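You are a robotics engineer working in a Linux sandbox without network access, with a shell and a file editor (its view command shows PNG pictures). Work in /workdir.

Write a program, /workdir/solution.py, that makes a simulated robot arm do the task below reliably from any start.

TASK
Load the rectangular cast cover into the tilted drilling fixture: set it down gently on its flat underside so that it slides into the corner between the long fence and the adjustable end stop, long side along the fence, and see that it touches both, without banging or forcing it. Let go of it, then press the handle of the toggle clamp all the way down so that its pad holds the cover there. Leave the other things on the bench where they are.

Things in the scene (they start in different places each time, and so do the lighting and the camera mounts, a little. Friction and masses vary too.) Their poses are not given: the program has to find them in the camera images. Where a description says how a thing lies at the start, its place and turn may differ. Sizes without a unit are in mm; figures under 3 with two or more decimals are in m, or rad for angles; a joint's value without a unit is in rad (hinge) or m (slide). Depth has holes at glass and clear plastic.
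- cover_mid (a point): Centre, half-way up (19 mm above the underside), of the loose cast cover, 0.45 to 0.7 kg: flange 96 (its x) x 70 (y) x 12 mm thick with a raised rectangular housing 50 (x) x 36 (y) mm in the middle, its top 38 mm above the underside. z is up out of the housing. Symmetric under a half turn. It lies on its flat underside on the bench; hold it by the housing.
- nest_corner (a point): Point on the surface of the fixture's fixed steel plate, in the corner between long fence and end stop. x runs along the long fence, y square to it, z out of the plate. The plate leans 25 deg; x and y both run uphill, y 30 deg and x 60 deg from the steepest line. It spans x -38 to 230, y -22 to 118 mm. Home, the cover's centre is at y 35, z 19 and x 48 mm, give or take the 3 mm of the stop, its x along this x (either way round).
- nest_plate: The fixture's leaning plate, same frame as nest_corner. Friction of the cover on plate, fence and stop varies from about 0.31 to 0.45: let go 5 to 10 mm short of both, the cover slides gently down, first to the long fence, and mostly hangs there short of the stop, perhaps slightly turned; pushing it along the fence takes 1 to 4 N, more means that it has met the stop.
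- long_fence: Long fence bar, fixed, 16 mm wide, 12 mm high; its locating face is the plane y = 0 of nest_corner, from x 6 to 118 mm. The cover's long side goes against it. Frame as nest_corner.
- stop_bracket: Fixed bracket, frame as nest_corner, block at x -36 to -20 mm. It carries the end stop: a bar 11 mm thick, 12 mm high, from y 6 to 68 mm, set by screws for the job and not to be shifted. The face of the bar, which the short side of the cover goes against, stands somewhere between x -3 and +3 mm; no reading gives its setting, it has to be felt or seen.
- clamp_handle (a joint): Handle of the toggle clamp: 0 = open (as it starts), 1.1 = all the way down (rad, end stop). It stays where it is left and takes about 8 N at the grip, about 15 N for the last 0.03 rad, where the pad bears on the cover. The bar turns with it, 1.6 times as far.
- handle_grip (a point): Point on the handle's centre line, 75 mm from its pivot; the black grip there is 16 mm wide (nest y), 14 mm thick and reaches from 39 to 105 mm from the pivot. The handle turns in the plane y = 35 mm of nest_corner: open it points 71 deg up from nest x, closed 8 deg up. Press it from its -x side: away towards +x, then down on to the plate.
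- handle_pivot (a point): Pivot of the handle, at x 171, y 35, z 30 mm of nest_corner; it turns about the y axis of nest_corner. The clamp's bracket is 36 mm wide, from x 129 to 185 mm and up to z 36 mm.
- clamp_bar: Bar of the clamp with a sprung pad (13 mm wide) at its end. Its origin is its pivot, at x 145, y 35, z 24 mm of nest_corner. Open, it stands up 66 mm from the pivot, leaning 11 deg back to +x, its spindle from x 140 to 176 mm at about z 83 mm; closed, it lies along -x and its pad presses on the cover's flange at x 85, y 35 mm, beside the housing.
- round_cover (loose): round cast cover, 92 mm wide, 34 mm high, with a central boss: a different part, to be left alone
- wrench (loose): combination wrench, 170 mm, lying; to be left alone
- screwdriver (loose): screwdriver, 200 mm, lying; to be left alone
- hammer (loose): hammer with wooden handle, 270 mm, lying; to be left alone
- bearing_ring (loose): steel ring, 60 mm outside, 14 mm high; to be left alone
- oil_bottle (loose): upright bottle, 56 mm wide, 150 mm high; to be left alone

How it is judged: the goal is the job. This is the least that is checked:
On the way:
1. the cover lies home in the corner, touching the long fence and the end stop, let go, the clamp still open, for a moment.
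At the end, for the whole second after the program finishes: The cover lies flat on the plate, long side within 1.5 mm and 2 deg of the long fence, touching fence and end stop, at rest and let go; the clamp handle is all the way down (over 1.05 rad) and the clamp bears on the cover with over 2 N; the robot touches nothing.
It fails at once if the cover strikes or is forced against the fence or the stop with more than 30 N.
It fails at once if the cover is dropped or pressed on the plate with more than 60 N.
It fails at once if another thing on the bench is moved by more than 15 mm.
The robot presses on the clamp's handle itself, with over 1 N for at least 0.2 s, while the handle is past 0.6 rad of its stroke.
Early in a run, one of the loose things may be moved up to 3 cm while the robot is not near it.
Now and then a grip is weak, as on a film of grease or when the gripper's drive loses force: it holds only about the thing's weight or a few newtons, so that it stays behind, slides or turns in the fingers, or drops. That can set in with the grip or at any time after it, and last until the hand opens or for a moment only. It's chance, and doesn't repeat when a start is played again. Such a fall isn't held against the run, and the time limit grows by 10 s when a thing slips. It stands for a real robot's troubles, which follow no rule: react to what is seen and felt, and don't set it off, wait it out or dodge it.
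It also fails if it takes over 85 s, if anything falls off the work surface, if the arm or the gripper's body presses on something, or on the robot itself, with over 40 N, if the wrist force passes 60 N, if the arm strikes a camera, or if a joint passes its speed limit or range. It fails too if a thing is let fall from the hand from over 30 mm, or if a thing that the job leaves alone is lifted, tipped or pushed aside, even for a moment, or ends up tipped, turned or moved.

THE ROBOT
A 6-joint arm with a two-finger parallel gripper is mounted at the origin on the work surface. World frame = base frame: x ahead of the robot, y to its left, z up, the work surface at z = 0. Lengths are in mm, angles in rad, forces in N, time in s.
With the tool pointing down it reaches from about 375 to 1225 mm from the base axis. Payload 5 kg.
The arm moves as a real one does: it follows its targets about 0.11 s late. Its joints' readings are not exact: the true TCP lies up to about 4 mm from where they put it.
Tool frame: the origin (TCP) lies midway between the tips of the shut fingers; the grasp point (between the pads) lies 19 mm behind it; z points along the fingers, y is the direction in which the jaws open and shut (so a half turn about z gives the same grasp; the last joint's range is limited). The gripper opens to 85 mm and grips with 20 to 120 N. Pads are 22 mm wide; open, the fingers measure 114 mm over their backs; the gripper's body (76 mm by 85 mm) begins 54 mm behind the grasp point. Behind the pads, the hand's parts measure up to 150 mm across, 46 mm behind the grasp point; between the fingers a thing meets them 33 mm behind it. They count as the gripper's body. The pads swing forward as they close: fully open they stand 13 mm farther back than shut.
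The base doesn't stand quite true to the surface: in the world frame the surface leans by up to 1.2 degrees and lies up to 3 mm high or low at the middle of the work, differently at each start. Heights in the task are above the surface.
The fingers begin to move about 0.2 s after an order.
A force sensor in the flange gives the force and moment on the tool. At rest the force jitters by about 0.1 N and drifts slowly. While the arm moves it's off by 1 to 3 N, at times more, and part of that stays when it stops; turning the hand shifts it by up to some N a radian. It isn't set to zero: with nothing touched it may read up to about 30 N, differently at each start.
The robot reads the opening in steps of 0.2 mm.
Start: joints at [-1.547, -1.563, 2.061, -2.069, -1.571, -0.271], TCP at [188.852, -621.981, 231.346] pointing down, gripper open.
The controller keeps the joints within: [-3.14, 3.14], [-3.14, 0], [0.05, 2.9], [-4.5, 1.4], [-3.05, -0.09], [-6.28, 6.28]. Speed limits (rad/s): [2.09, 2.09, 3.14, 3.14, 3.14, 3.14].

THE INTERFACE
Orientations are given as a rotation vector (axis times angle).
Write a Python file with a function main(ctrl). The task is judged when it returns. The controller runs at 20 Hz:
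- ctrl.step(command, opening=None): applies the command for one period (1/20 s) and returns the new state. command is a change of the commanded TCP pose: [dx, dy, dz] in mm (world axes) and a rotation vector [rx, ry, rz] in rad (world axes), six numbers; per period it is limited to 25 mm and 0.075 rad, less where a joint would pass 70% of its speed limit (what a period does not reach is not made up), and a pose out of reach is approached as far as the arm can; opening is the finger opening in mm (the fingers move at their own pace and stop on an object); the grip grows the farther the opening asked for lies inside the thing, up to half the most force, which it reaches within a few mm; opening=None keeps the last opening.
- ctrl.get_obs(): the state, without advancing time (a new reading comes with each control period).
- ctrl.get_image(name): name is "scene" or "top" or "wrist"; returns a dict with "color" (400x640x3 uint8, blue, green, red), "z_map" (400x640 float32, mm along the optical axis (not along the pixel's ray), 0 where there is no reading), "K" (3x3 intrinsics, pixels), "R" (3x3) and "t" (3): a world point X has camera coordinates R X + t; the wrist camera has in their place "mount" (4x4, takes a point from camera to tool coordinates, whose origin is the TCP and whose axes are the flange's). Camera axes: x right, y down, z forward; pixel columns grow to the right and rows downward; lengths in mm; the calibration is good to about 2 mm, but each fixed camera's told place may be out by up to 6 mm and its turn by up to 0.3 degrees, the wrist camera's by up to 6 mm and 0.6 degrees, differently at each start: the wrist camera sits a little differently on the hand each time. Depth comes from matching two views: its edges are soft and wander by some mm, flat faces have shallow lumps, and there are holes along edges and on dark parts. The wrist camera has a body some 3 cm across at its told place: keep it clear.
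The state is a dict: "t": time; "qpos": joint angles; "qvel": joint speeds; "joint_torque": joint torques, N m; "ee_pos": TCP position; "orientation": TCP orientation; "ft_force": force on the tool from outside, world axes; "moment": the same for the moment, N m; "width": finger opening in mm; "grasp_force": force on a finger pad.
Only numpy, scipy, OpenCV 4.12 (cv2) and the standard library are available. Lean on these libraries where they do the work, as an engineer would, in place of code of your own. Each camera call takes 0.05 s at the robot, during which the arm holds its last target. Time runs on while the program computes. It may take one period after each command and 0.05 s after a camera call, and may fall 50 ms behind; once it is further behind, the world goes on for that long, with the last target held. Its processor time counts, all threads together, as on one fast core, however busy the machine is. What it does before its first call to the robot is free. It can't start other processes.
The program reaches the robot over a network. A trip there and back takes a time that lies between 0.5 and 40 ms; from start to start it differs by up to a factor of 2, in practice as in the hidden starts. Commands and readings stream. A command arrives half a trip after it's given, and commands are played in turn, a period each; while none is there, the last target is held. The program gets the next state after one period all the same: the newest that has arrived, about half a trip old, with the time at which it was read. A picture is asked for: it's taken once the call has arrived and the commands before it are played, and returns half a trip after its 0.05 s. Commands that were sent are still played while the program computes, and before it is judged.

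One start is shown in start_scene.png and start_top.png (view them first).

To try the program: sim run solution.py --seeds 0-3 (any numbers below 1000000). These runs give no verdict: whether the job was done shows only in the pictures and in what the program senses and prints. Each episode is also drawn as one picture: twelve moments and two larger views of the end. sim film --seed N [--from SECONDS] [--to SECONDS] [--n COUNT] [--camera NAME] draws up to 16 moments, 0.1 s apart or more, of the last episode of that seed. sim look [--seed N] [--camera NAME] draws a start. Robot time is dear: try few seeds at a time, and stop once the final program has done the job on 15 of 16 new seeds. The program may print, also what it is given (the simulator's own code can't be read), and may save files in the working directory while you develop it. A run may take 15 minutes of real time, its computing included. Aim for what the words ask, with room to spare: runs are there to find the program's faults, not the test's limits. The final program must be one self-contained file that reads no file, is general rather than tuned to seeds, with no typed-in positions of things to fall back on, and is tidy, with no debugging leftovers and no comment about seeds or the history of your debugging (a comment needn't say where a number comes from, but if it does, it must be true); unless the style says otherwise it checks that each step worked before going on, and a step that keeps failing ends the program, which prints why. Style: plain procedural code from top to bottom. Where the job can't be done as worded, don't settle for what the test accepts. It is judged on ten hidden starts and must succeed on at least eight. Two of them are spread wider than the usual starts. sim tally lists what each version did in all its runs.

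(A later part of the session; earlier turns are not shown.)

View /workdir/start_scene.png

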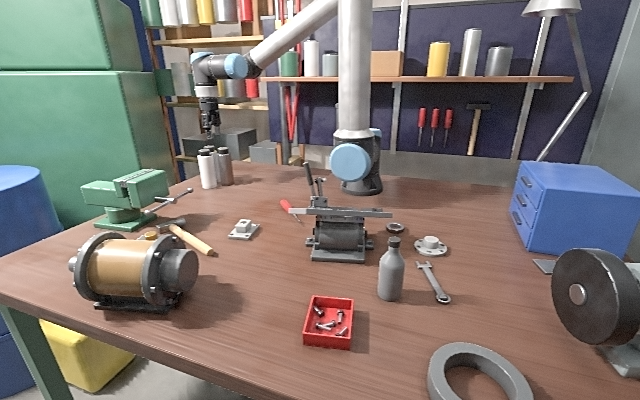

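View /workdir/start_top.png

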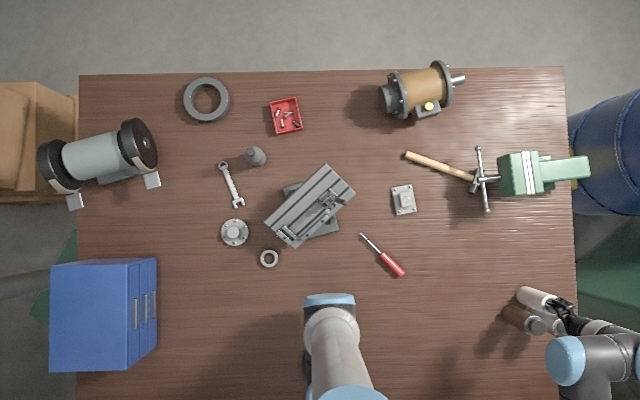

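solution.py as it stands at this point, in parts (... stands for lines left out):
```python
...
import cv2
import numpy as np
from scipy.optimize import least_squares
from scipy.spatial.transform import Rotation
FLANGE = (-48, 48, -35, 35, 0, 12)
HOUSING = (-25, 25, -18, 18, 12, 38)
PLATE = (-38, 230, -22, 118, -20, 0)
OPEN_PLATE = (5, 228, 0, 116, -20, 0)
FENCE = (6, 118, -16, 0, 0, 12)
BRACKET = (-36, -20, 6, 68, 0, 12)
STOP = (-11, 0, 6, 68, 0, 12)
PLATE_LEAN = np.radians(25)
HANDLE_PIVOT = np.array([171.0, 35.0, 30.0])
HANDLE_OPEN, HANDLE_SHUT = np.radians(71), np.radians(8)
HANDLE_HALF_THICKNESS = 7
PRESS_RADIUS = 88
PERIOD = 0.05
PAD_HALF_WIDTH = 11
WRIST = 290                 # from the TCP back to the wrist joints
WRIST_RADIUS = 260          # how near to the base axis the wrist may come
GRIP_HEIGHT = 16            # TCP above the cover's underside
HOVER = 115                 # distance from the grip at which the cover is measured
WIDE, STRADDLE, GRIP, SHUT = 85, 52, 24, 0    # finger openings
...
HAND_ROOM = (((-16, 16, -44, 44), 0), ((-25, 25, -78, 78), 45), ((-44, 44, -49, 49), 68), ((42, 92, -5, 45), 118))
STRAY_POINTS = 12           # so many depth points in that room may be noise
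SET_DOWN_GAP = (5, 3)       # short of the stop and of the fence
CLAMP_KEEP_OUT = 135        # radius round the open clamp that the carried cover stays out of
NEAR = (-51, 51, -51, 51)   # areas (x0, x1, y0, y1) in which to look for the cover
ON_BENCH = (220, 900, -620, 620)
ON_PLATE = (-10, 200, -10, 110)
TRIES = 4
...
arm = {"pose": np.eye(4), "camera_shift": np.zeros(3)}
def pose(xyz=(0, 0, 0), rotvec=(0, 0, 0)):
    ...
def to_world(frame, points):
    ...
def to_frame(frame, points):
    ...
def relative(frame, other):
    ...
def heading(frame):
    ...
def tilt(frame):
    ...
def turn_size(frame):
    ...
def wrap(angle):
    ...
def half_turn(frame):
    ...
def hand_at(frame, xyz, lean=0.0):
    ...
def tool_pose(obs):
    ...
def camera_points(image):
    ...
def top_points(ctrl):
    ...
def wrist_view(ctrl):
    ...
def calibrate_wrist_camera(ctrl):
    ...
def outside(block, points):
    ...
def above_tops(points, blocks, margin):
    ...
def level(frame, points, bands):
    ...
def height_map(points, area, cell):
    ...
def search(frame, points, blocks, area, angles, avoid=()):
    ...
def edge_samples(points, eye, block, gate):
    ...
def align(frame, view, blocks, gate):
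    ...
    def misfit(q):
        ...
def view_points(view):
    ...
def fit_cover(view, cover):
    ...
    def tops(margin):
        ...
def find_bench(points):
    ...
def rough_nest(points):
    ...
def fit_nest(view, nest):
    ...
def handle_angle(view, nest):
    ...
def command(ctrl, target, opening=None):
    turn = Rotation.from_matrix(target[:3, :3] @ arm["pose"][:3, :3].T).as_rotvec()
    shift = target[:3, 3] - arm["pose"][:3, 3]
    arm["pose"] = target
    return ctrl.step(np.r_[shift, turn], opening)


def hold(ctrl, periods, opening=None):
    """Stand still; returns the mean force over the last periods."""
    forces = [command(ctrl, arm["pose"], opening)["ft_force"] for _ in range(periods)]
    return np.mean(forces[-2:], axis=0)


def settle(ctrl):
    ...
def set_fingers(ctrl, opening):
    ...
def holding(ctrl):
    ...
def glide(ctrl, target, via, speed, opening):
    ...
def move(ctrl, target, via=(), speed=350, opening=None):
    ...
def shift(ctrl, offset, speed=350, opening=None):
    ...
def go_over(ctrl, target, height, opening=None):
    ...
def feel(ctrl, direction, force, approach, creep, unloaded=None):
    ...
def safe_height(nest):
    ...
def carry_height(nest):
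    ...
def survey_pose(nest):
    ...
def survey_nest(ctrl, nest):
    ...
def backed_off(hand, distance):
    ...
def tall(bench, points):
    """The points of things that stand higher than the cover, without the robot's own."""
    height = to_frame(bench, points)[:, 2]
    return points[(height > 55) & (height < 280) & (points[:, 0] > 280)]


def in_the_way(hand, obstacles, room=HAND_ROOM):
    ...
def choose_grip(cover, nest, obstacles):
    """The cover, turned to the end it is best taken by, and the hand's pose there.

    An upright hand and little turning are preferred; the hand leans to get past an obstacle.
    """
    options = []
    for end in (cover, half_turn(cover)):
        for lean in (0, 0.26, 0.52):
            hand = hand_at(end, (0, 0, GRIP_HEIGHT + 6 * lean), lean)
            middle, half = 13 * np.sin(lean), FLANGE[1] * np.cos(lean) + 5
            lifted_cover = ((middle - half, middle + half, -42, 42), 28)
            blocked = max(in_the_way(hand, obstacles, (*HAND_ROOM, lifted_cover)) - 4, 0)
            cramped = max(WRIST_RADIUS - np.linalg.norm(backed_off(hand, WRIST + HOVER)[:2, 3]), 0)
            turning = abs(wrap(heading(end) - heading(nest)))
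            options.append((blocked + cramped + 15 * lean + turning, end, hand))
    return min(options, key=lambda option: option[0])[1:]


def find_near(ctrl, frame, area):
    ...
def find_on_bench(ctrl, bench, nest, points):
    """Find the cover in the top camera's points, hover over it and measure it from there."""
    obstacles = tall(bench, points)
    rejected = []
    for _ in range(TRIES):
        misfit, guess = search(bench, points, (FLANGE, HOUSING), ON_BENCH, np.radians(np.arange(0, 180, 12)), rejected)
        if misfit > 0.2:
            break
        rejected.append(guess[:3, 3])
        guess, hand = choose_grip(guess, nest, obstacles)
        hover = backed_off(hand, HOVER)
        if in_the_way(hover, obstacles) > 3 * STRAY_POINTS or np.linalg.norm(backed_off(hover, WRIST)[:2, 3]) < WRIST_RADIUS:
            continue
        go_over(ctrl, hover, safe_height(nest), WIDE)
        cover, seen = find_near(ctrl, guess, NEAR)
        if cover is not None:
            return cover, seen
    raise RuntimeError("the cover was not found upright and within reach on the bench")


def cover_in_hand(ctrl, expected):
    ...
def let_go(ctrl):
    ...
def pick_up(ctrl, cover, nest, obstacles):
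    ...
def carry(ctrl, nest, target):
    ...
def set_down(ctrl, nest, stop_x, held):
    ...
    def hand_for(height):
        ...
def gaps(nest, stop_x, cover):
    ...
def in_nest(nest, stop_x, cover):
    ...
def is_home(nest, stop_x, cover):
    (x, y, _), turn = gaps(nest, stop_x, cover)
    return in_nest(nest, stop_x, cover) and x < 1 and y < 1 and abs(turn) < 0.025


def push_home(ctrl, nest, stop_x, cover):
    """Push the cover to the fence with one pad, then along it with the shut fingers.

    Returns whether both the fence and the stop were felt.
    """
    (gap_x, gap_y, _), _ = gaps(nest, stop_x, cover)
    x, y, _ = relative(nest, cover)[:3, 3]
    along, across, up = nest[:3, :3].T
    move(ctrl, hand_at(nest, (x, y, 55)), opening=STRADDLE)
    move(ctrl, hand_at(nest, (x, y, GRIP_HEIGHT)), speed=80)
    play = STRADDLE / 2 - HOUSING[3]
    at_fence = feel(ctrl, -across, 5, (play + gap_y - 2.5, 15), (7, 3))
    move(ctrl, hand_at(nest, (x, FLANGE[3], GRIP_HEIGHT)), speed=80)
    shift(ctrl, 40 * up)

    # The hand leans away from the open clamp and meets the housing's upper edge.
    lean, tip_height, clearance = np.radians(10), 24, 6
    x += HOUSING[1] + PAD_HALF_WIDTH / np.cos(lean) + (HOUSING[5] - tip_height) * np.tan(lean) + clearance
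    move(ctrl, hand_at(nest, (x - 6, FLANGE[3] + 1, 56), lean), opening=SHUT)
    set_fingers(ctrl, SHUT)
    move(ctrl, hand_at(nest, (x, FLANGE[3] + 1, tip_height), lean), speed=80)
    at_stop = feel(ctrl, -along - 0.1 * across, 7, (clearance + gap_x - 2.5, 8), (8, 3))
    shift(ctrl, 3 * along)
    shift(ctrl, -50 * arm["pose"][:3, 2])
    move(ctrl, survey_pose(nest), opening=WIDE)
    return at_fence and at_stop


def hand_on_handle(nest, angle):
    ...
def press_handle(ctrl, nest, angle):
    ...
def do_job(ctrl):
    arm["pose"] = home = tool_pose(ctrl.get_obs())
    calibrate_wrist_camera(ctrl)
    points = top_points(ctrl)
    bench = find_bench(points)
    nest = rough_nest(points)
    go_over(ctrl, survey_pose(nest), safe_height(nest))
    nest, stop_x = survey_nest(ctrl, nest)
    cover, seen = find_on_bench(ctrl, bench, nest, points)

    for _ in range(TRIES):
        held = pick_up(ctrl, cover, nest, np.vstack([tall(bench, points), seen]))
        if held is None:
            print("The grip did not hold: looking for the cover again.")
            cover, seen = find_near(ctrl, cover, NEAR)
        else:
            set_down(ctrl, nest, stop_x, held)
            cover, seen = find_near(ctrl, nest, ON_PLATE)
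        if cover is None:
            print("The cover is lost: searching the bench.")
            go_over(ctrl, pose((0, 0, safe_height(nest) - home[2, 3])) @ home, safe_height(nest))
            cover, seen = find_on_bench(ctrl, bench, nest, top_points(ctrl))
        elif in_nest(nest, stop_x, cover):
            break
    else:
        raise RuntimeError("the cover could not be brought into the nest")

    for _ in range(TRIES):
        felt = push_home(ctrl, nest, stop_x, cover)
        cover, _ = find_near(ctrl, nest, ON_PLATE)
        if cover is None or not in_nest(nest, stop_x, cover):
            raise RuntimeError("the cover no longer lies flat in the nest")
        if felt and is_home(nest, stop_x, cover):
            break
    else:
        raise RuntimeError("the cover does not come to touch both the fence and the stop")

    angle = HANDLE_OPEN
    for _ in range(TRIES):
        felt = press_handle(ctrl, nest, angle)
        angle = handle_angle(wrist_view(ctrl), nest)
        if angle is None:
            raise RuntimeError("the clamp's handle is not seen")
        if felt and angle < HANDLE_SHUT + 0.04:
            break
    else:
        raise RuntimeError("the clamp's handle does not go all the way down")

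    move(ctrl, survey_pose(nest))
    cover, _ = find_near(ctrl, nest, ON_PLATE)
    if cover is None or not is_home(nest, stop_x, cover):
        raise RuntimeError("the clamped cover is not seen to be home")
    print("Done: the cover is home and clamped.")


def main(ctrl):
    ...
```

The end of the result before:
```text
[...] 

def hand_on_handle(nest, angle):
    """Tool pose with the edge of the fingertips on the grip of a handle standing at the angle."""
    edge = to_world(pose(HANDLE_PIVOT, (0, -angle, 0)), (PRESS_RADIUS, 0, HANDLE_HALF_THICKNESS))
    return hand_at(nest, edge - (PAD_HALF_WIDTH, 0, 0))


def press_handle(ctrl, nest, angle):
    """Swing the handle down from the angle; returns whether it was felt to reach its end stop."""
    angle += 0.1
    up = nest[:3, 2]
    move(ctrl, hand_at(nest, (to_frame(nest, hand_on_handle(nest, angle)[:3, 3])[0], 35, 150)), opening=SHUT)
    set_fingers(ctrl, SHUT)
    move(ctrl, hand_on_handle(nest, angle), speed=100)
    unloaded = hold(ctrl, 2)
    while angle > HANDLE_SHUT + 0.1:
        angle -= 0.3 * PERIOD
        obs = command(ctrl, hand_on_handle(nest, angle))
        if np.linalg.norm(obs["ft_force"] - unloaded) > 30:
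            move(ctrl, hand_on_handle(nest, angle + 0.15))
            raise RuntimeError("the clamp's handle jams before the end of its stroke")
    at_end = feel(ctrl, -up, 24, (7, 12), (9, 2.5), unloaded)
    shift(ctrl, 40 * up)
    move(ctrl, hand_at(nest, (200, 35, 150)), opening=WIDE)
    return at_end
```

```bash
cd /workdir; python3 - <<'E'
s=open('solution.py').read()
def rep(a,b):
    global s
    assert s.count(a)==1,a
    s=s.replace(a,b)
rep("(height < 280) & (points[:, 0] > 280)]","(height < 280) & (np.hypot(points[:, 0], points[:, 1]) > 290)]")
rep("""    shift = target[:3, 3] - arm["pose"][:3, 3]
    arm["pose"] = target
    return ctrl.step(np.r_[shift, turn], opening)""","""    offset = target[:3, 3] - arm["pose"][:3, 3]
    arm["pose"] = target
    return ctrl.step(np.r_[offset, turn], opening)""")
rep("def hold(ctrl, periods, opening=None):","def hold(ctrl, periods):")
rep("""command(ctrl, arm["pose"], opening)["ft_force"]""","""command(ctrl, arm["pose"])["ft_force"]""")
rep("def tall(",'''def cramped(hand):
    """How far the wrist comes too near the base when the hand hovers behind this pose."""
    return max(WRIST_RADIUS - np.linalg.norm(backed_off(hand, HOVER + WRIST)[:2, 3]), 0)


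def tall(''')
rep("            cramped = max(WRIST_RADIUS - np.linalg.norm(backed_off(hand, WRIST + HOVER)[:2, 3]), 0)\n","")
rep("blocked + cramped +","blocked + cramped(hand) +")
rep("if in_the_way(hover, obstacles) > 3 * STRAY_POINTS or np.linalg.norm(backed_off(hover, WRIST)[:2, 3]) < WRIST_RADIUS:","if cramped(hand) or in_the_way(hover, obstacles) > 3 * STRAY_POINTS:")
rep("play + gap_y - 2.5, 15), (7, 3)","play + gap_y - 3.5, 15), (8, 3)")
rep("x < 1 and y < 1 and","x < 0.8 and y < 0.8 and")
rep("""    print("Done: the cover is home and clamped.")""","""    (x, y, _), turn = gaps(nest, stop_x, cover)
    print(f"Done: fence, stop and the handle's end stop felt. Seen: {y:.1f} mm from the fence, {x:.1f} mm from the "
          f"stop, turned {np.degrees(turn):.1f} deg, handle at {HANDLE_OPEN - angle:.2f} rad.")""")
rep("""            print("The cover is lost: searching the bench.")
""","""            print("The cover is lost: clearing the top camera's view to search the bench.")
""")
open('solution.py','w').write(s)
E
awk 'length>120{print FILENAME": "FNR}' solution.py; sed -n '/^def do_job/,$p' solution.py; cat solution.py dbg_tail.py > dbg.py;  sim run dbg.py --seeds 1,11,13,14 | cut -c1-130 | grep -v "feel False"
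```

```text
def do_job(ctrl):
    arm["pose"] = home = tool_pose(ctrl.get_obs())
    calibrate_wrist_camera(ctrl)
    points = top_points(ctrl)
    bench = find_bench(points)
    nest = rough_nest(points)
    go_over(ctrl, survey_pose(nest), safe_height(nest))
    nest, stop_x = survey_nest(ctrl, nest)
    cover, seen = find_on_bench(ctrl, bench, nest, points)

    for _ in range(TRIES):
        held = pick_up(ctrl, cover, nest, np.vstack([tall(bench, points), seen]))
        if held is None:
            print("The grip did not hold: looking for the cover again.")
            cover, seen = find_near(ctrl, cover, NEAR)
        else:
            set_down(ctrl, nest, stop_x, held)
            cover, seen = find_near(ctrl, nest, ON_PLATE)
        if cover is None:
            print("The cover is lost: clearing the top camera's view to search the bench.")
            go_over(ctrl, pose((0, 0, safe_height(nest) - home[2, 3])) @ home, safe_height(nest))
            cover, seen = find_on_bench(ctrl, bench, nest, top_points(ctrl))
        elif in_nest(nest, stop_x, cover):
            break
    else:
        raise RuntimeError("the cover could not be brought into the nest")

    for _ in range(TRIES):
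        felt = push_home(ctrl, nest, stop_x, cover)
        cover, _ = find_near(ctrl, nest, ON_PLATE)
        if cover is None or not in_nest(nest, stop_x, cover):
            raise RuntimeError("the cover no longer lies flat in the nest")
        if felt and is_home(nest, stop_x, cover):
            break
    else:
        raise RuntimeError("the cover does not come to touch both the fence and the stop")

    angle = HANDLE_OPEN
    for _ in range(TRIES):
        felt = press_handle(ctrl, nest, angle)
        angle = handle_angle(wrist_view(ctrl), nest)
        if angle is None:
            raise RuntimeError("the clamp's handle is not seen")
        if felt and angle < HANDLE_SHUT + 0.04:
            break
    else:
        raise RuntimeError("the clamp's handle does not go all the way down")

    move(ctrl, survey_pose(nest))
    cover, _ = find_near(ctrl, nest, ON_PLATE)
    if cover is None or not is_home(nest, stop_x, cover):
        raise RuntimeError("the clamped cover is not seen to be home")
    (x, y, _), turn = gaps(nest, stop_x, cover)
    print(f"Done: fence, stop and the handle's end stop felt. Seen: {y:.1f} mm from the fence, {x:.1f} mm from the "
          f"stop, turned {np.degrees(turn):.1f} deg, handle at {HANDLE_OPEN - angle:.2f} rad.")


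def main(ctrl):
    try:
        do_job(ctrl)
    except RuntimeError as reason:
        print("Stopped:", reason)
seed 1: ran (54.24 s, 0.16 s of it while the program computed)
  peaks (forces smoothed over 0.04 s; joint_speed as a share of its limit): {'wrist_N': 25.64, 'joint_speed': 0.53}
  printed:
      6.4 survey_nest [567.83   2.67  81.7 ] rot[ 21.03 -11.89 -46.94] | 2.6467898300202823 
      6.5 choose_grip 30 | -121 
     11.2 find_near [ 475.47 -515.95    3.54] rot[ 0.31  0.87 54.39] 
     11.2 choose_grip 30 | -126 
     15.6 cover_in_hand [ 9.23  0.72 17.88] rot[-179.59  -29.92  179.67] 
     20.4 cover_in_hand [ 9.22  0.41 17.79] rot[-179.73  -29.83  179.79] 
     21.1 cover_in_hand [ 9.2   0.8  17.83] rot[-179.74  -29.87  179.77] 
     27.3 feel True trav 14.4 of 12.0 peak 7.3 |F| 7.7 last [-0.4  0.7  1.8  3.5  5.2  6.6  7.2  7.3  7.3]
     29.8 find_near  GAPS [ 3.14 -0.69 -0.04] 0.25deg tilt 0.0
     33.8 feel True trav 7.2 of 3.8 peak 6.1 |F| 6.4 last [0.  0.2 2.2 4.  5.5 6.1 4.4 3.5 3.2]
     39.8 feel True trav 9.8 of 6.6 peak 7.6 |F| 7.8 last [4.9 5.6 6.  6.9 7.5 7.6 5.2 3.7 3.4]
     41.7 find_near  GAPS [-0.6  -0.51 -0.02] 0.16deg tilt 0.0
     50.4 feel True trav 11.1 of 7.0 peak 19.0 |F| 19.3 last [ 7.2 10.3 13.1 15.7 18.3 19.   3.4 -2.3 -2.8]
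     52.0 handle_angle 0.13212643479532532 
     52.9 find_near  GAPS [-0.38 -0.55 -0.02] -0.05deg tilt 0.1
    Done: fence, stop and the handle's end stop felt. Seen: -0.6 mm from the fence, -0.4 mm from the stop, turned -0.1 deg, handle
    /workdir/d/r_3140094724.pkl [3.08 2.68 2.18]
seed 11: ran (51.37 s, 0.13 s of it while the program computed)
  peaks (forces smoothed over 0.04 s; joint_speed as a share of its limit): {'wrist_N': 26.9, 'joint_speed': 0.42}
  printed:
      5.7 survey_nest [614.7   19.07  79.37] rot[ 22.95 -12.88 -79.03] | -2.4065255515604336 
      5.7 choose_grip 0 | 72 
     10.0 find_near [343.91 460.7   -6.12] rot[   1.29   -0.32 -106.42] 
     10.0 choose_grip 0 | 74 
     14.3 cover_in_hand [ 0.26  0.13 16.28] rot[-179.94    0.14 -179.26] 
     18.7 cover_in_hand [ 0.36  0.16 16.35] rot[-179.73    0.09 -179.26] 
     19.4 cover_in_hand [ 0.31 -0.01 16.39] rot[-179.76    0.01 -179.21] 
     24.9 feel True trav 13.7 of 12.0 peak 9.9 |F| 10.6 last [0.5 0.9 2.  3.8 6.4 8.9 9.6 9.9 9.6]
     27.0 find_near  GAPS [3.   0.1  0.01] 0.02deg tilt 0.0
     31.5 feel True trav 9.1 of 4.6 peak 5.4 |F| 5.9 last [1.4 2.6 3.7 4.3 5.  5.4 3.5 2.7 2. ]
     37.3 feel True trav 9.6 of 6.5 peak 7.6 |F| 7.7 last [3.3 4.3 5.4 6.4 7.2 7.6 5.5 4.  3.8]
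     39.3 find_near  GAPS [-0.63  0.12  0.05] 0.10deg tilt 0.0
     47.6 feel True trav 10.4 of 7.0 peak 19.1 |F| 19.9 last [ 6.7  8.  11.5 14.8 18.  19.1  7.5 -0.9 -2.7]
     49.1 handle_angle 0.13171493679446888 
     50.0 find_near  GAPS [-0.71 -0.05  0.07] 0.25deg tilt 0.1
    Done: fence, stop and the handle's end stop felt. Seen: -0.1 mm from the fence, -0.7 mm from the stop, turned 0.2 deg, handle 
    /workdir/d/r_3135914240.pkl [ 5.56 -2.88 -1.49]
seed 13: ran (51.01 s, 0.13 s of it while the program computed)
  peaks (forces smoothed over 0.04 s; joint_speed as a share of its limit): {'wrist_N': 27.63, 'joint_speed': 0.62}
  printed:
      5.9 survey_nest [574.76 173.3   83.18] rot[ 21.86 -11.45 -70.75] | -2.54979863113253 
      6.0 choose_grip 0 | -168 
     10.0 find_near [ 541.94 -393.86   -0.02] rot[0.39 1.   8.91] 
     10.0 choose_grip 0 | -171 
     14.4 cover_in_hand [-1.13  0.33 16.75] rot[-179.8    -0.03 -179.55] 
     19.1 cover_in_hand [-1.17  0.34 16.74] rot[-179.85   -0.02 -179.83] 
     19.8 cover_in_hand [-1.25  0.27 16.72] rot[-179.8    -0.05 -179.82] 
     25.5 feel True trav 14.0 of 12.0 peak 8.3 |F| 9.0 last [-0.3 -0.1 -0.1  1.9  4.9  7.2  8.3  8.   7.9]
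     27.6 find_near  GAPS [2.47 0.02 0.06] 0.19deg tilt 0.1
     32.0 feel True trav 8.8 of 4.5 peak 5.6 |F| 5.7 last [0.3 2.4 3.7 4.5 5.4 5.6 3.6 3.  2.4]
     37.5 feel True trav 8.3 of 6.0 peak 8.0 |F| 8.0 last [3.  4.4 5.6 6.3 7.5 8.  6.1 4.4 4. ]
     39.4 find_near  GAPS [-0.55  0.02  0.08] 0.16deg tilt 0.1
     47.3 feel True trav 9.3 of 7.0 peak 19.0 |F| 20.1 last [ 7.2  8.3 11.6 14.7 17.4 19.   7.5 -1.4 -2.9]
     48.8 handle_angle 0.14376801730073566 
     49.7 find_near  GAPS [-0.7  -0.25  0.1 ] 0.31deg tilt 0.1
    Done: fence, stop and the handle's end stop felt. Seen: -0.3 mm from the fence, -0.7 mm from the stop, turned 0.3 deg, handle 
    /workdir/d/r_3138204647.pkl [ 1.05 -4.18  3.33]
seed 14: ran (51.98 s, 0.15 s of it while the program computed)
  peaks (forces smoothed over 0.04 s; joint_speed as a share of its limit): {'wrist_N': 27.95, 'joint_speed': 0.58}
  printed:
      6.3 survey_nest [446.97 -45.35  81.56] rot[ 21.72 -12.87 -50.13] | -2.7622792470648347 
      6.4 choose_grip 0 | 96 
     10.6 find_near [457.93 419.44  -1.85] rot[  0.43  -0.44 -82.34] 
     10.6 choose_grip 0 | 98 
     15.1 cover_in_hand [-0.47  0.15 16.62] rot[ 179.92   -0.04 -179.73] 
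     19.0 cover_in_hand [-0.35  0.02 16.58] rot[ 179.93   -0.08 -179.66] 
     19.7 cover_in_hand [-0.38 -0.03 16.57] rot[ 179.96   -0.05 -179.7 ] 
     25.5 feel True trav 14.1 of 12.0 peak 15.2 |F| 16.6 last [ 0.   0.1  1.4  4.1  8.3 12.1 14.5 15.  15.2]
     27.7 find_near  GAPS [ 2.56 -0.24  0.02] 0.58deg tilt 0.2
     31.6 feel True trav 7.4 of 4.3 peak 6.9 |F| 7.2 last [0.7 1.4 2.1 2.7 5.3 6.9 5.2 4.4 3.7]
     37.4 feel True trav 8.7 of 6.1 peak 7.6 |F| 7.8 last [4.2 5.1 6.1 6.6 7.2 7.6 5.4 4.3 3.5]
     39.4 find_near  GAPS [-0.93 -0.46  0.02] 0.19deg tilt 0.1
     48.0 feel True trav 11.2 of 7.0 peak 20.6 |F| 21.3 last [ 5.9  9.4 12.3 15.6 18.7 20.6  6.1 -3.4 -4.6]
     49.6 handle_angle 0.1381339985389634 
     50.6 find_near  GAPS [-0.73 -0.38  0.05] -0.15deg tilt 0.1
    Done: fence, stop and the handle's end stop felt. Seen: -0.4 mm from the fence, -0.7 mm from the stop, turned -0.1 deg, handle
    /workdir/d/r_3135376304.pkl [ 3.39 -2.68  1.19]
seed 1 drawn, picture: /workdir/pics/film_50_1.png
seed 11 drawn, picture: /workdir/pics/film_50_11.png
seed 13 drawn, picture: /workdir/pics/film_50_13.png
seed 14 drawn, picture: /workdir/pics/film_50_14.png
4 run
```

```bash
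cd /workdir; python3 - <<'E'
import pickle,glob,numpy as np,cv2
from solution import *
np.set_printoptions(precision=1,suppress=True,linewidth=200)
for f in sorted(glob.glob('d/r_*')):
    G=pickle.load(open(f,'rb'));ev=G['ev']
    if ev[-2][0]!='handle_angle': continue
    e=ev[-5];L=G['log'][e[1]:e[2]];X=G['nest'][0][:3,0];F=np.array([o['ft_force']@X for p,o in L]);F-=F[:2].mean();x=np.array([o['ee_pos']@X for p,o in L]);x-=x.min()
    a,b=[cv2.cvtColor(G['views'][i][1]['color'],6).astype(np.float32) for i in (-3,-1)]
    def sh(r):
        w=np.eye(2,3,dtype=np.float32);A,B=[x[r]-cv2.GaussianBlur(x,(0,0),3)[r] for x in (a,b)]
        return cv2.findTransformECC(A,B,w,cv2.MOTION_TRANSLATION)[1][:,2]
    print('push force at 1,1.5,2,3 mm before end',np.array([F[np.argmax(x<d)] for d in (1,1.5,2,3)]),' clamp drag (y,x)',np.array2string(0.87*(sh(np.s_[122:185,255:332])-sh(np.s_[55:105,250:335])),precision=2))
E
sim run solution.py --seeds 100-107 | grep -v picture
```

```text
push force at 1,1.5,2,3 mm before end [2.5 2.4 2.3 2.4]  clamp drag (y,x) [0.05 0.  ]
push force at 1,1.5,2,3 mm before end [2.4 1.7 1.9 1.7]  clamp drag (y,x) [-0.03 -0.2 ]
push force at 1,1.5,2,3 mm before end [2.7 2.9 2.6 1.8]  clamp drag (y,x) [0.07 0.19]
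push force at 1,1.5,2,3 mm before end [2.  2.1 2.1 1.9]  clamp drag (y,x) [-0.04  0.  ]
push force at 1,1.5,2,3 mm before end [1.9 1.9 2.2 1.8]  clamp drag (y,x) [-0.03  0.02]
push force at 1,1.5,2,3 mm before end [2.4 2.2 1.9 0.2]  clamp drag (y,x) [-0.03  0.05]
push force at 1,1.5,2,3 mm before end [2.2 2.3 1.9 1.7]  clamp drag (y,x) [-0.05 -0.04]
push force at 1,1.5,2,3 mm before end [2.6 2.7 2.7 2.6]  clamp drag (y,x) [0.02 0.02]
push force at 1,1.5,2,3 mm before end [2.  2.2 1.9 1.7]  clamp drag (y,x) [0.01 0.03]
push force at 1,1.5,2,3 mm before end [1.9 1.9 1.9 1.4]  clamp drag (y,x) [0.07 0.23]
push force at 1,1.5,2,3 mm before end [2.2 2.2 2.1 2. ]  clamp drag (y,x) [ 0.01 -0.07]
push force at 1,1.5,2,3 mm before end [0.7 0.9 0.7 0.5]  clamp drag (y,x) [-0.26  0.08]
push force at 1,1.5,2,3 mm before end [2.  2.3 1.9 1.3]  clamp drag (y,x) [ 0.05 -0.07]
push force at 1,1.5,2,3 mm before end [2.1 1.9 1.6 1.4]  clamp drag (y,x) [-0.09 -0.16]
push force at 1,1.5,2,3 mm before end [2.2 2.  1.8 1.7]  clamp drag (y,x) [-0.02 -0.03]
push force at 1,1.5,2,3 mm before end [2.4 2.  2.1 2.1]  clamp drag (y,x) [-0.27 -0.05]
push force at 1,1.5,2,3 mm before end [2.3 2.1 2.1 2.4]  clamp drag (y,x) [ 0.02 -0.11]
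push force at 1,1.5,2,3 mm before end [1.6 1.7 1.8 1.9]  clamp drag (y,x) [-0.01 -0.03]
seed 100: ran (49.48 s, 0.09 s of it while the program computed)
  peaks (forces smoothed over 0.04 s; joint_speed as a share of its limit): {'wrist_N': 28.59, 'joint_speed': 0.58}
  printed:
    Done: fence, stop and the handle's end stop felt. Seen: -0.1 mm from the fence, -0.7 mm from the stop, turned 0.1 deg, handle at 1.10 rad.
seed 101: ran (51.17 s, 0.09 s of it while the program computed)
  peaks (forces smoothed over 0.04 s; joint_speed as a share of its limit): {'wrist_N': 28.26, 'joint_speed': 0.43}
  printed:
    Done: fence, stop and the handle's end stop felt. Seen: -0.2 mm from the fence, -0.3 mm from the stop, turned -0.3 deg, handle at 1.11 rad.
seed 102: ran (50.23 s, 0.08 s of it while the program computed)
  peaks (forces smoothed over 0.04 s; joint_speed as a share of its limit): {'wrist_N': 26.61, 'joint_speed': 0.41}
  printed:
    Done: fence, stop and the handle's end stop felt. Seen: -0.3 mm from the fence, -0.1 mm from the stop, turned 0.1 deg, handle at 1.10 rad.
seed 103: ran (49.28 s, 0.14 s of it while the program computed)
  peaks (forces smoothed over 0.04 s; joint_speed as a share of its limit): {'wrist_N': 25.58, 'joint_speed': 0.65}
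  printed:
    Done: fence, stop and the handle's end stop felt. Seen: -0.2 mm from the fence, -0.3 mm from the stop, turned 0.2 deg, handle at 1.11 rad.
seed 104: ran (51.48 s, 0.09 s of it while the program computed)
  peaks (forces smoothed over 0.04 s; joint_speed as a share of its limit): {'wrist_N': 30.23, 'joint_speed': 0.58}
  printed:
    Done: fence, stop and the handle's end stop felt. Seen: -0.4 mm from the fence, -0.9 mm from the stop, turned 0.5 deg, handle at 1.10 rad.
seed 105: ran (56.68 s, 0.09 s of it while the program computed)
  peaks (forces smoothed over 0.04 s; joint_speed as a share of its limit): {'wrist_N': 26.51, 'joint_speed': 0.42}
  printed:
    The grip did not hold: looking for the cover again.
    Done: fence, stop and the handle's end stop felt. Seen: -0.4 mm from the fence, -0.2 mm from the stop, turned 0.1 deg, handle at 1.10 rad.
seed 106: ran (50.28 s, 0.08 s of it while the program computed)
  peaks (forces smoothed over 0.04 s; joint_speed as a share of its limit): {'wrist_N': 26.59, 'joint_speed': 0.42}
  printed:
    Done: fence, stop and the handle's end stop felt. Seen: -0.4 mm from the fence, -0.3 mm from the stop, turned -0.2 deg, handle at 1.10 rad.
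seed 107: ran (50.82 s, 0.08 s of it while the program computed)
  peaks (forces smoothed over 0.04 s; joint_speed as a share of its limit): {'wrist_N': 26.77, 'joint_speed': 0.44}
  printed:
    Done: fence, stop and the handle's end stop felt. Seen: -0.1 mm from the fence, -0.6 mm from the stop, turned 0.1 deg, handle at 1.10 rad.
8 run
```

```bash
cd /workdir; sim run solution.py --seeds 108-115 | grep -v picture; python3 - <<'E'
import cv2,glob,numpy as np,os
T=[];W=[]
for s in range(100,116):
    im=cv2.imread(sorted(glob.glob(f'pics/film_*_{s}.png'),key=os.path.getmtime)[-1])
    W.append(cv2.putText(cv2.resize(im[720:1100,170:400],(200,330)),str(s),(3,18),0,.6,(0,255,0),2))
cv2.imwrite('m.png',np.vstack([np.hstack(W[:8]),np.hstack(W[8:])]))
E
```

View /workdir/m.png

```text
seed 108: ran (52.94 s, 0.1 s of it while the program computed)
  peaks (forces smoothed over 0.04 s; joint_speed as a share of its limit): {'wrist_N': 27.48, 'joint_speed': 0.55}
  printed:
    Done: fence, stop and the handle's end stop felt. Seen: 0.1 mm from the fence, -0.5 mm from the stop, turned 0.2 deg, handle at 1.10 rad.
seed 109: ran (48.43 s, 0.14 s of it while the program computed)
  peaks (forces smoothed over 0.04 s; joint_speed as a share of its limit): {'wrist_N': 28.98, 'joint_speed': 0.41}
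  printed:
    Done: fence, stop and the handle's end stop felt. Seen: -0.3 mm from the fence, -0.5 mm from the stop, turned 0.1 deg, handle at 1.10 rad.
seed 110: ran (48.93 s, 0.09 s of it while the program computed)
  peaks (forces smoothed over 0.04 s; joint_speed as a share of its limit): {'wrist_N': 27.84, 'joint_speed': 0.42}
  printed:
    Done: fence, stop and the handle's end stop felt. Seen: -0.1 mm from the fence, 0.0 mm from the stop, turned 0.2 deg, handle at 1.10 rad.
seed 111: ran (49.78 s, 0.15 s of it while the program computed)
  peaks (forces smoothed over 0.04 s; joint_speed as a share of its limit): {'wrist_N': 28.02, 'joint_speed': 0.43}
  printed:
    Done: fence, stop and the handle's end stop felt. Seen: -0.0 mm from the fence, -0.3 mm from the stop, turned 0.3 deg, handle at 1.10 rad.
seed 112: ran (50.03 s, 0.13 s of it while the program computed)
  peaks (forces smoothed over 0.04 s; joint_speed as a share of its limit): {'wrist_N': 27.71, 'joint_speed': 0.36}
  printed:
    Done: fence, stop and the handle's end stop felt. Seen: -0.2 mm from the fence, -0.6 mm from the stop, turned 0.1 deg, handle at 1.10 rad.
seed 113: ran (56.63 s, 0.2 s of it while the program computed)
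  peaks (forces smoothed over 0.04 s; joint_speed as a share of its limit): {'wrist_N': 28.57, 'joint_speed': 0.42}
  printed:
    The grip did not hold: looking for the cover again.
    Done: fence, stop and the handle's end stop felt. Seen: -0.3 mm from the fence, -0.6 mm from the stop, turned 0.2 deg, handle at 1.10 rad.
seed 114: ran (50.3 s, 0.16 s of it while the program computed)
  peaks (forces smoothed over 0.04 s; joint_speed as a share of its limit): {'wrist_N': 25.39, 'joint_speed': 0.49}
  printed:
    Done: fence, stop and the handle's end stop felt. Seen: 0.1 mm from the fence, -0.4 mm from the stop, turned 0.2 deg, handle at 1.10 rad.
seed 115: ran (56.53 s, 0.14 s of it while the program computed)
  peaks (forces smoothed over 0.04 s; joint_speed as a share of its limit): {'wrist_N': 26.88, 'joint_speed': 0.4}
  printed:
    The grip did not hold: looking for the cover again.
    Done: fence, stop and the handle's end stop felt. Seen: -0.1 mm from the fence, -0.2 mm from the stop, turned -0.0 deg, handle at 1.09 rad.
8 run
```

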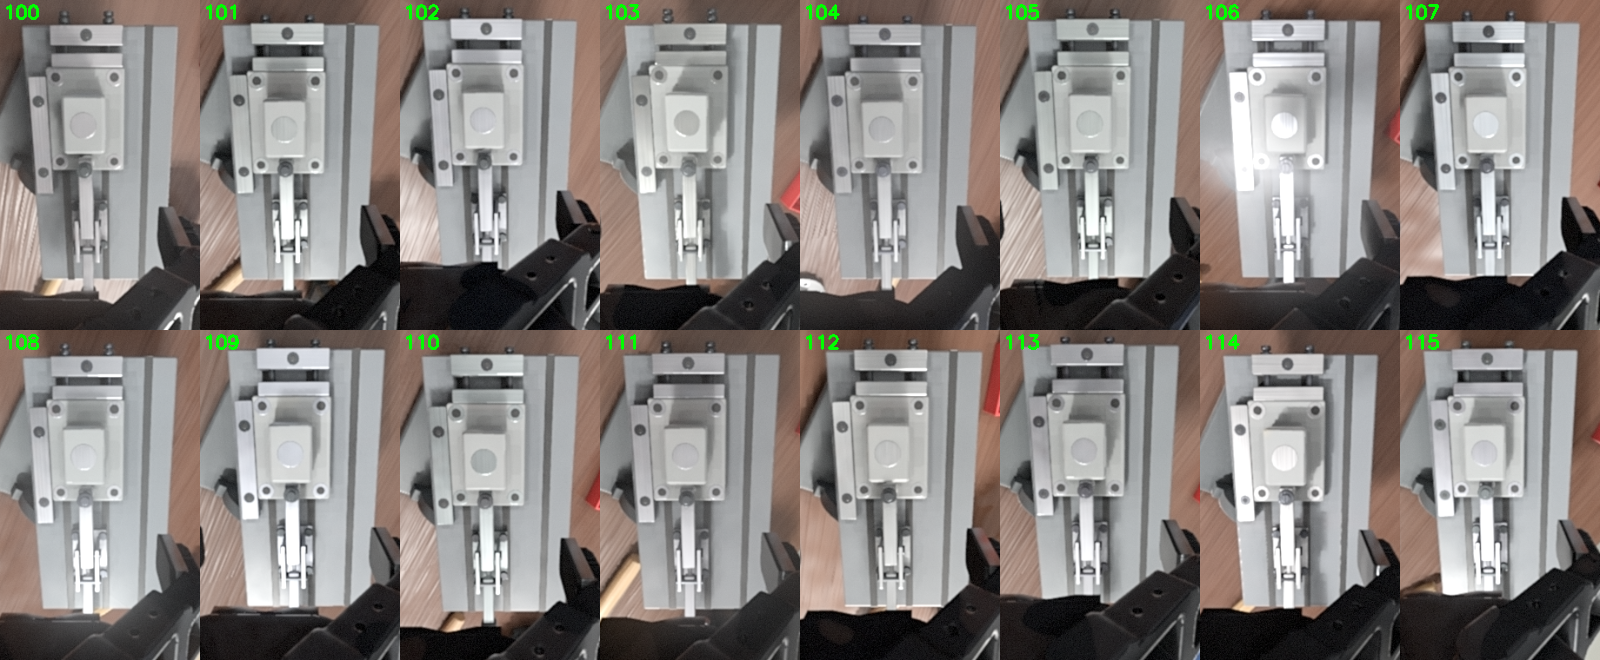

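```bash
cd /workdir; python3 - <<'E'
import cv2,glob,numpy as np,os,subprocess
W=[]
for s in range(100,116):
    a=cv2.imread(subprocess.run(f'sim look --seed {s} --camera top',shell=True,capture_output=True,text=True).stdout.split()[-1])
    b=cv2.imread(subprocess.run(f'sim film --seed {s} --from 1000 --n 1 --camera top',shell=True,capture_output=True,text=True).stdout.split()[-1]) if False else None
    e=cv2.imread(sorted(glob.glob(f'pics/film_*_{s}.png'),key=os.path.getmtime)[-1])[675:,600:]
    k=450/400;a=cv2.resize(a,None,fx=k,fy=k)[:,60:660]
    ga,ge=cv2.cvtColor(a,6),cv2.cvtColor(e,6)
    W.append(cv2.putText(np.ascontiguousarray(np.dstack([ge,ge,ga])[110:360,100:500]),str(s),(3,18),0,.6,(0,255,0),2))
cv2.imwrite('m.png',np.vstack([np.hstack(W[i:i+4]) for i in range(0,16,4)]))
E
sim tally | tail -15; rm -f probe*.py drop*.py t[0-9].py p3_tail.py
```

View /workdir/m.png

```text
versions 1-7: 34 runs
version 8, dbg.py: 2 runs, on seeds 1,12; peak wrist force 29 N, highest fall 0 mm, largest shift of a thing to be left alone 0 mm
version 9, drop.py: 2 runs, on seeds 2,5; peak wrist force 28 N, highest fall 160 mm, largest shift of a thing to be left alone 0 mm
version 10, drop3.py: 1 runs, on seeds 3; peak wrist force 12 N, highest fall 55 mm, largest shift of a thing to be left alone 0 mm
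version 11, drop7.py: 1 runs, on seeds 7; peak wrist force 9 N, highest fall 54 mm, largest shift of a thing to be left alone 0 mm
version 12, drop8.py: 1 runs, on seeds 8; peak wrist force 27 N, highest fall 3 mm, largest shift of a thing to be left alone 0 mm
version 13, drop10.py: 1 runs, on seeds 10; peak wrist force 26 N, highest fall 3 mm, largest shift of a thing to be left alone 0 mm
version 14, drop3.py: 1 runs, on seeds 3; peak wrist force 27 N, highest fall 13 mm, largest shift of a thing to be left alone 0 mm
version 15, drop7.py: 1 runs, on seeds 7; peak wrist force 76 N, highest fall 141 mm, largest shift of a thing to be left alone 0 mm
version 16, drop11.py: 1 runs, on seeds 11; peak wrist force 10 N, highest fall 41 mm, largest shift of a thing to be left alone 0 mm
version 17, drop13.py: 1 runs, on seeds 13; peak wrist force 60 N, highest fall 67 mm, largest shift of a thing to be left alone 43 mm
version 18, dbg.py: 4 runs, on seeds 1,11,13-14; peak wrist force 28 N, highest fall 0 mm, largest shift of a thing to be left alone 0 mm
version 19, solution.py as it stands: 16 runs, on seeds 100-115; peak wrist force 30 N, highest fall 0 mm, largest shift of a thing to be left alone 0 mm
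```

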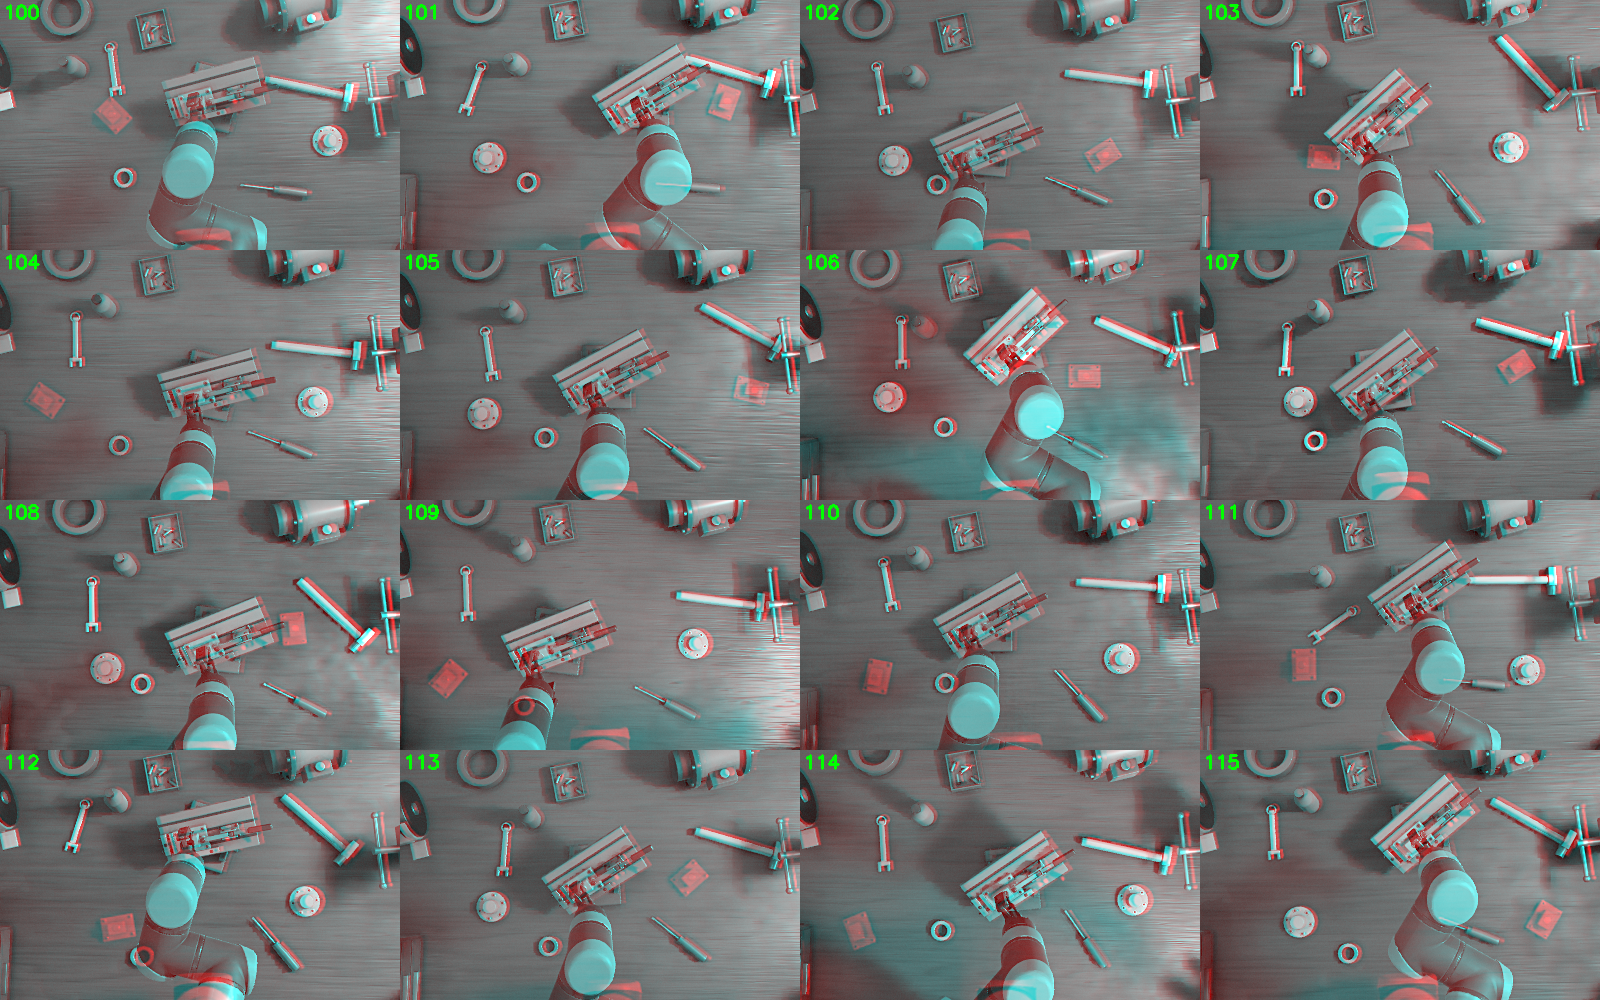

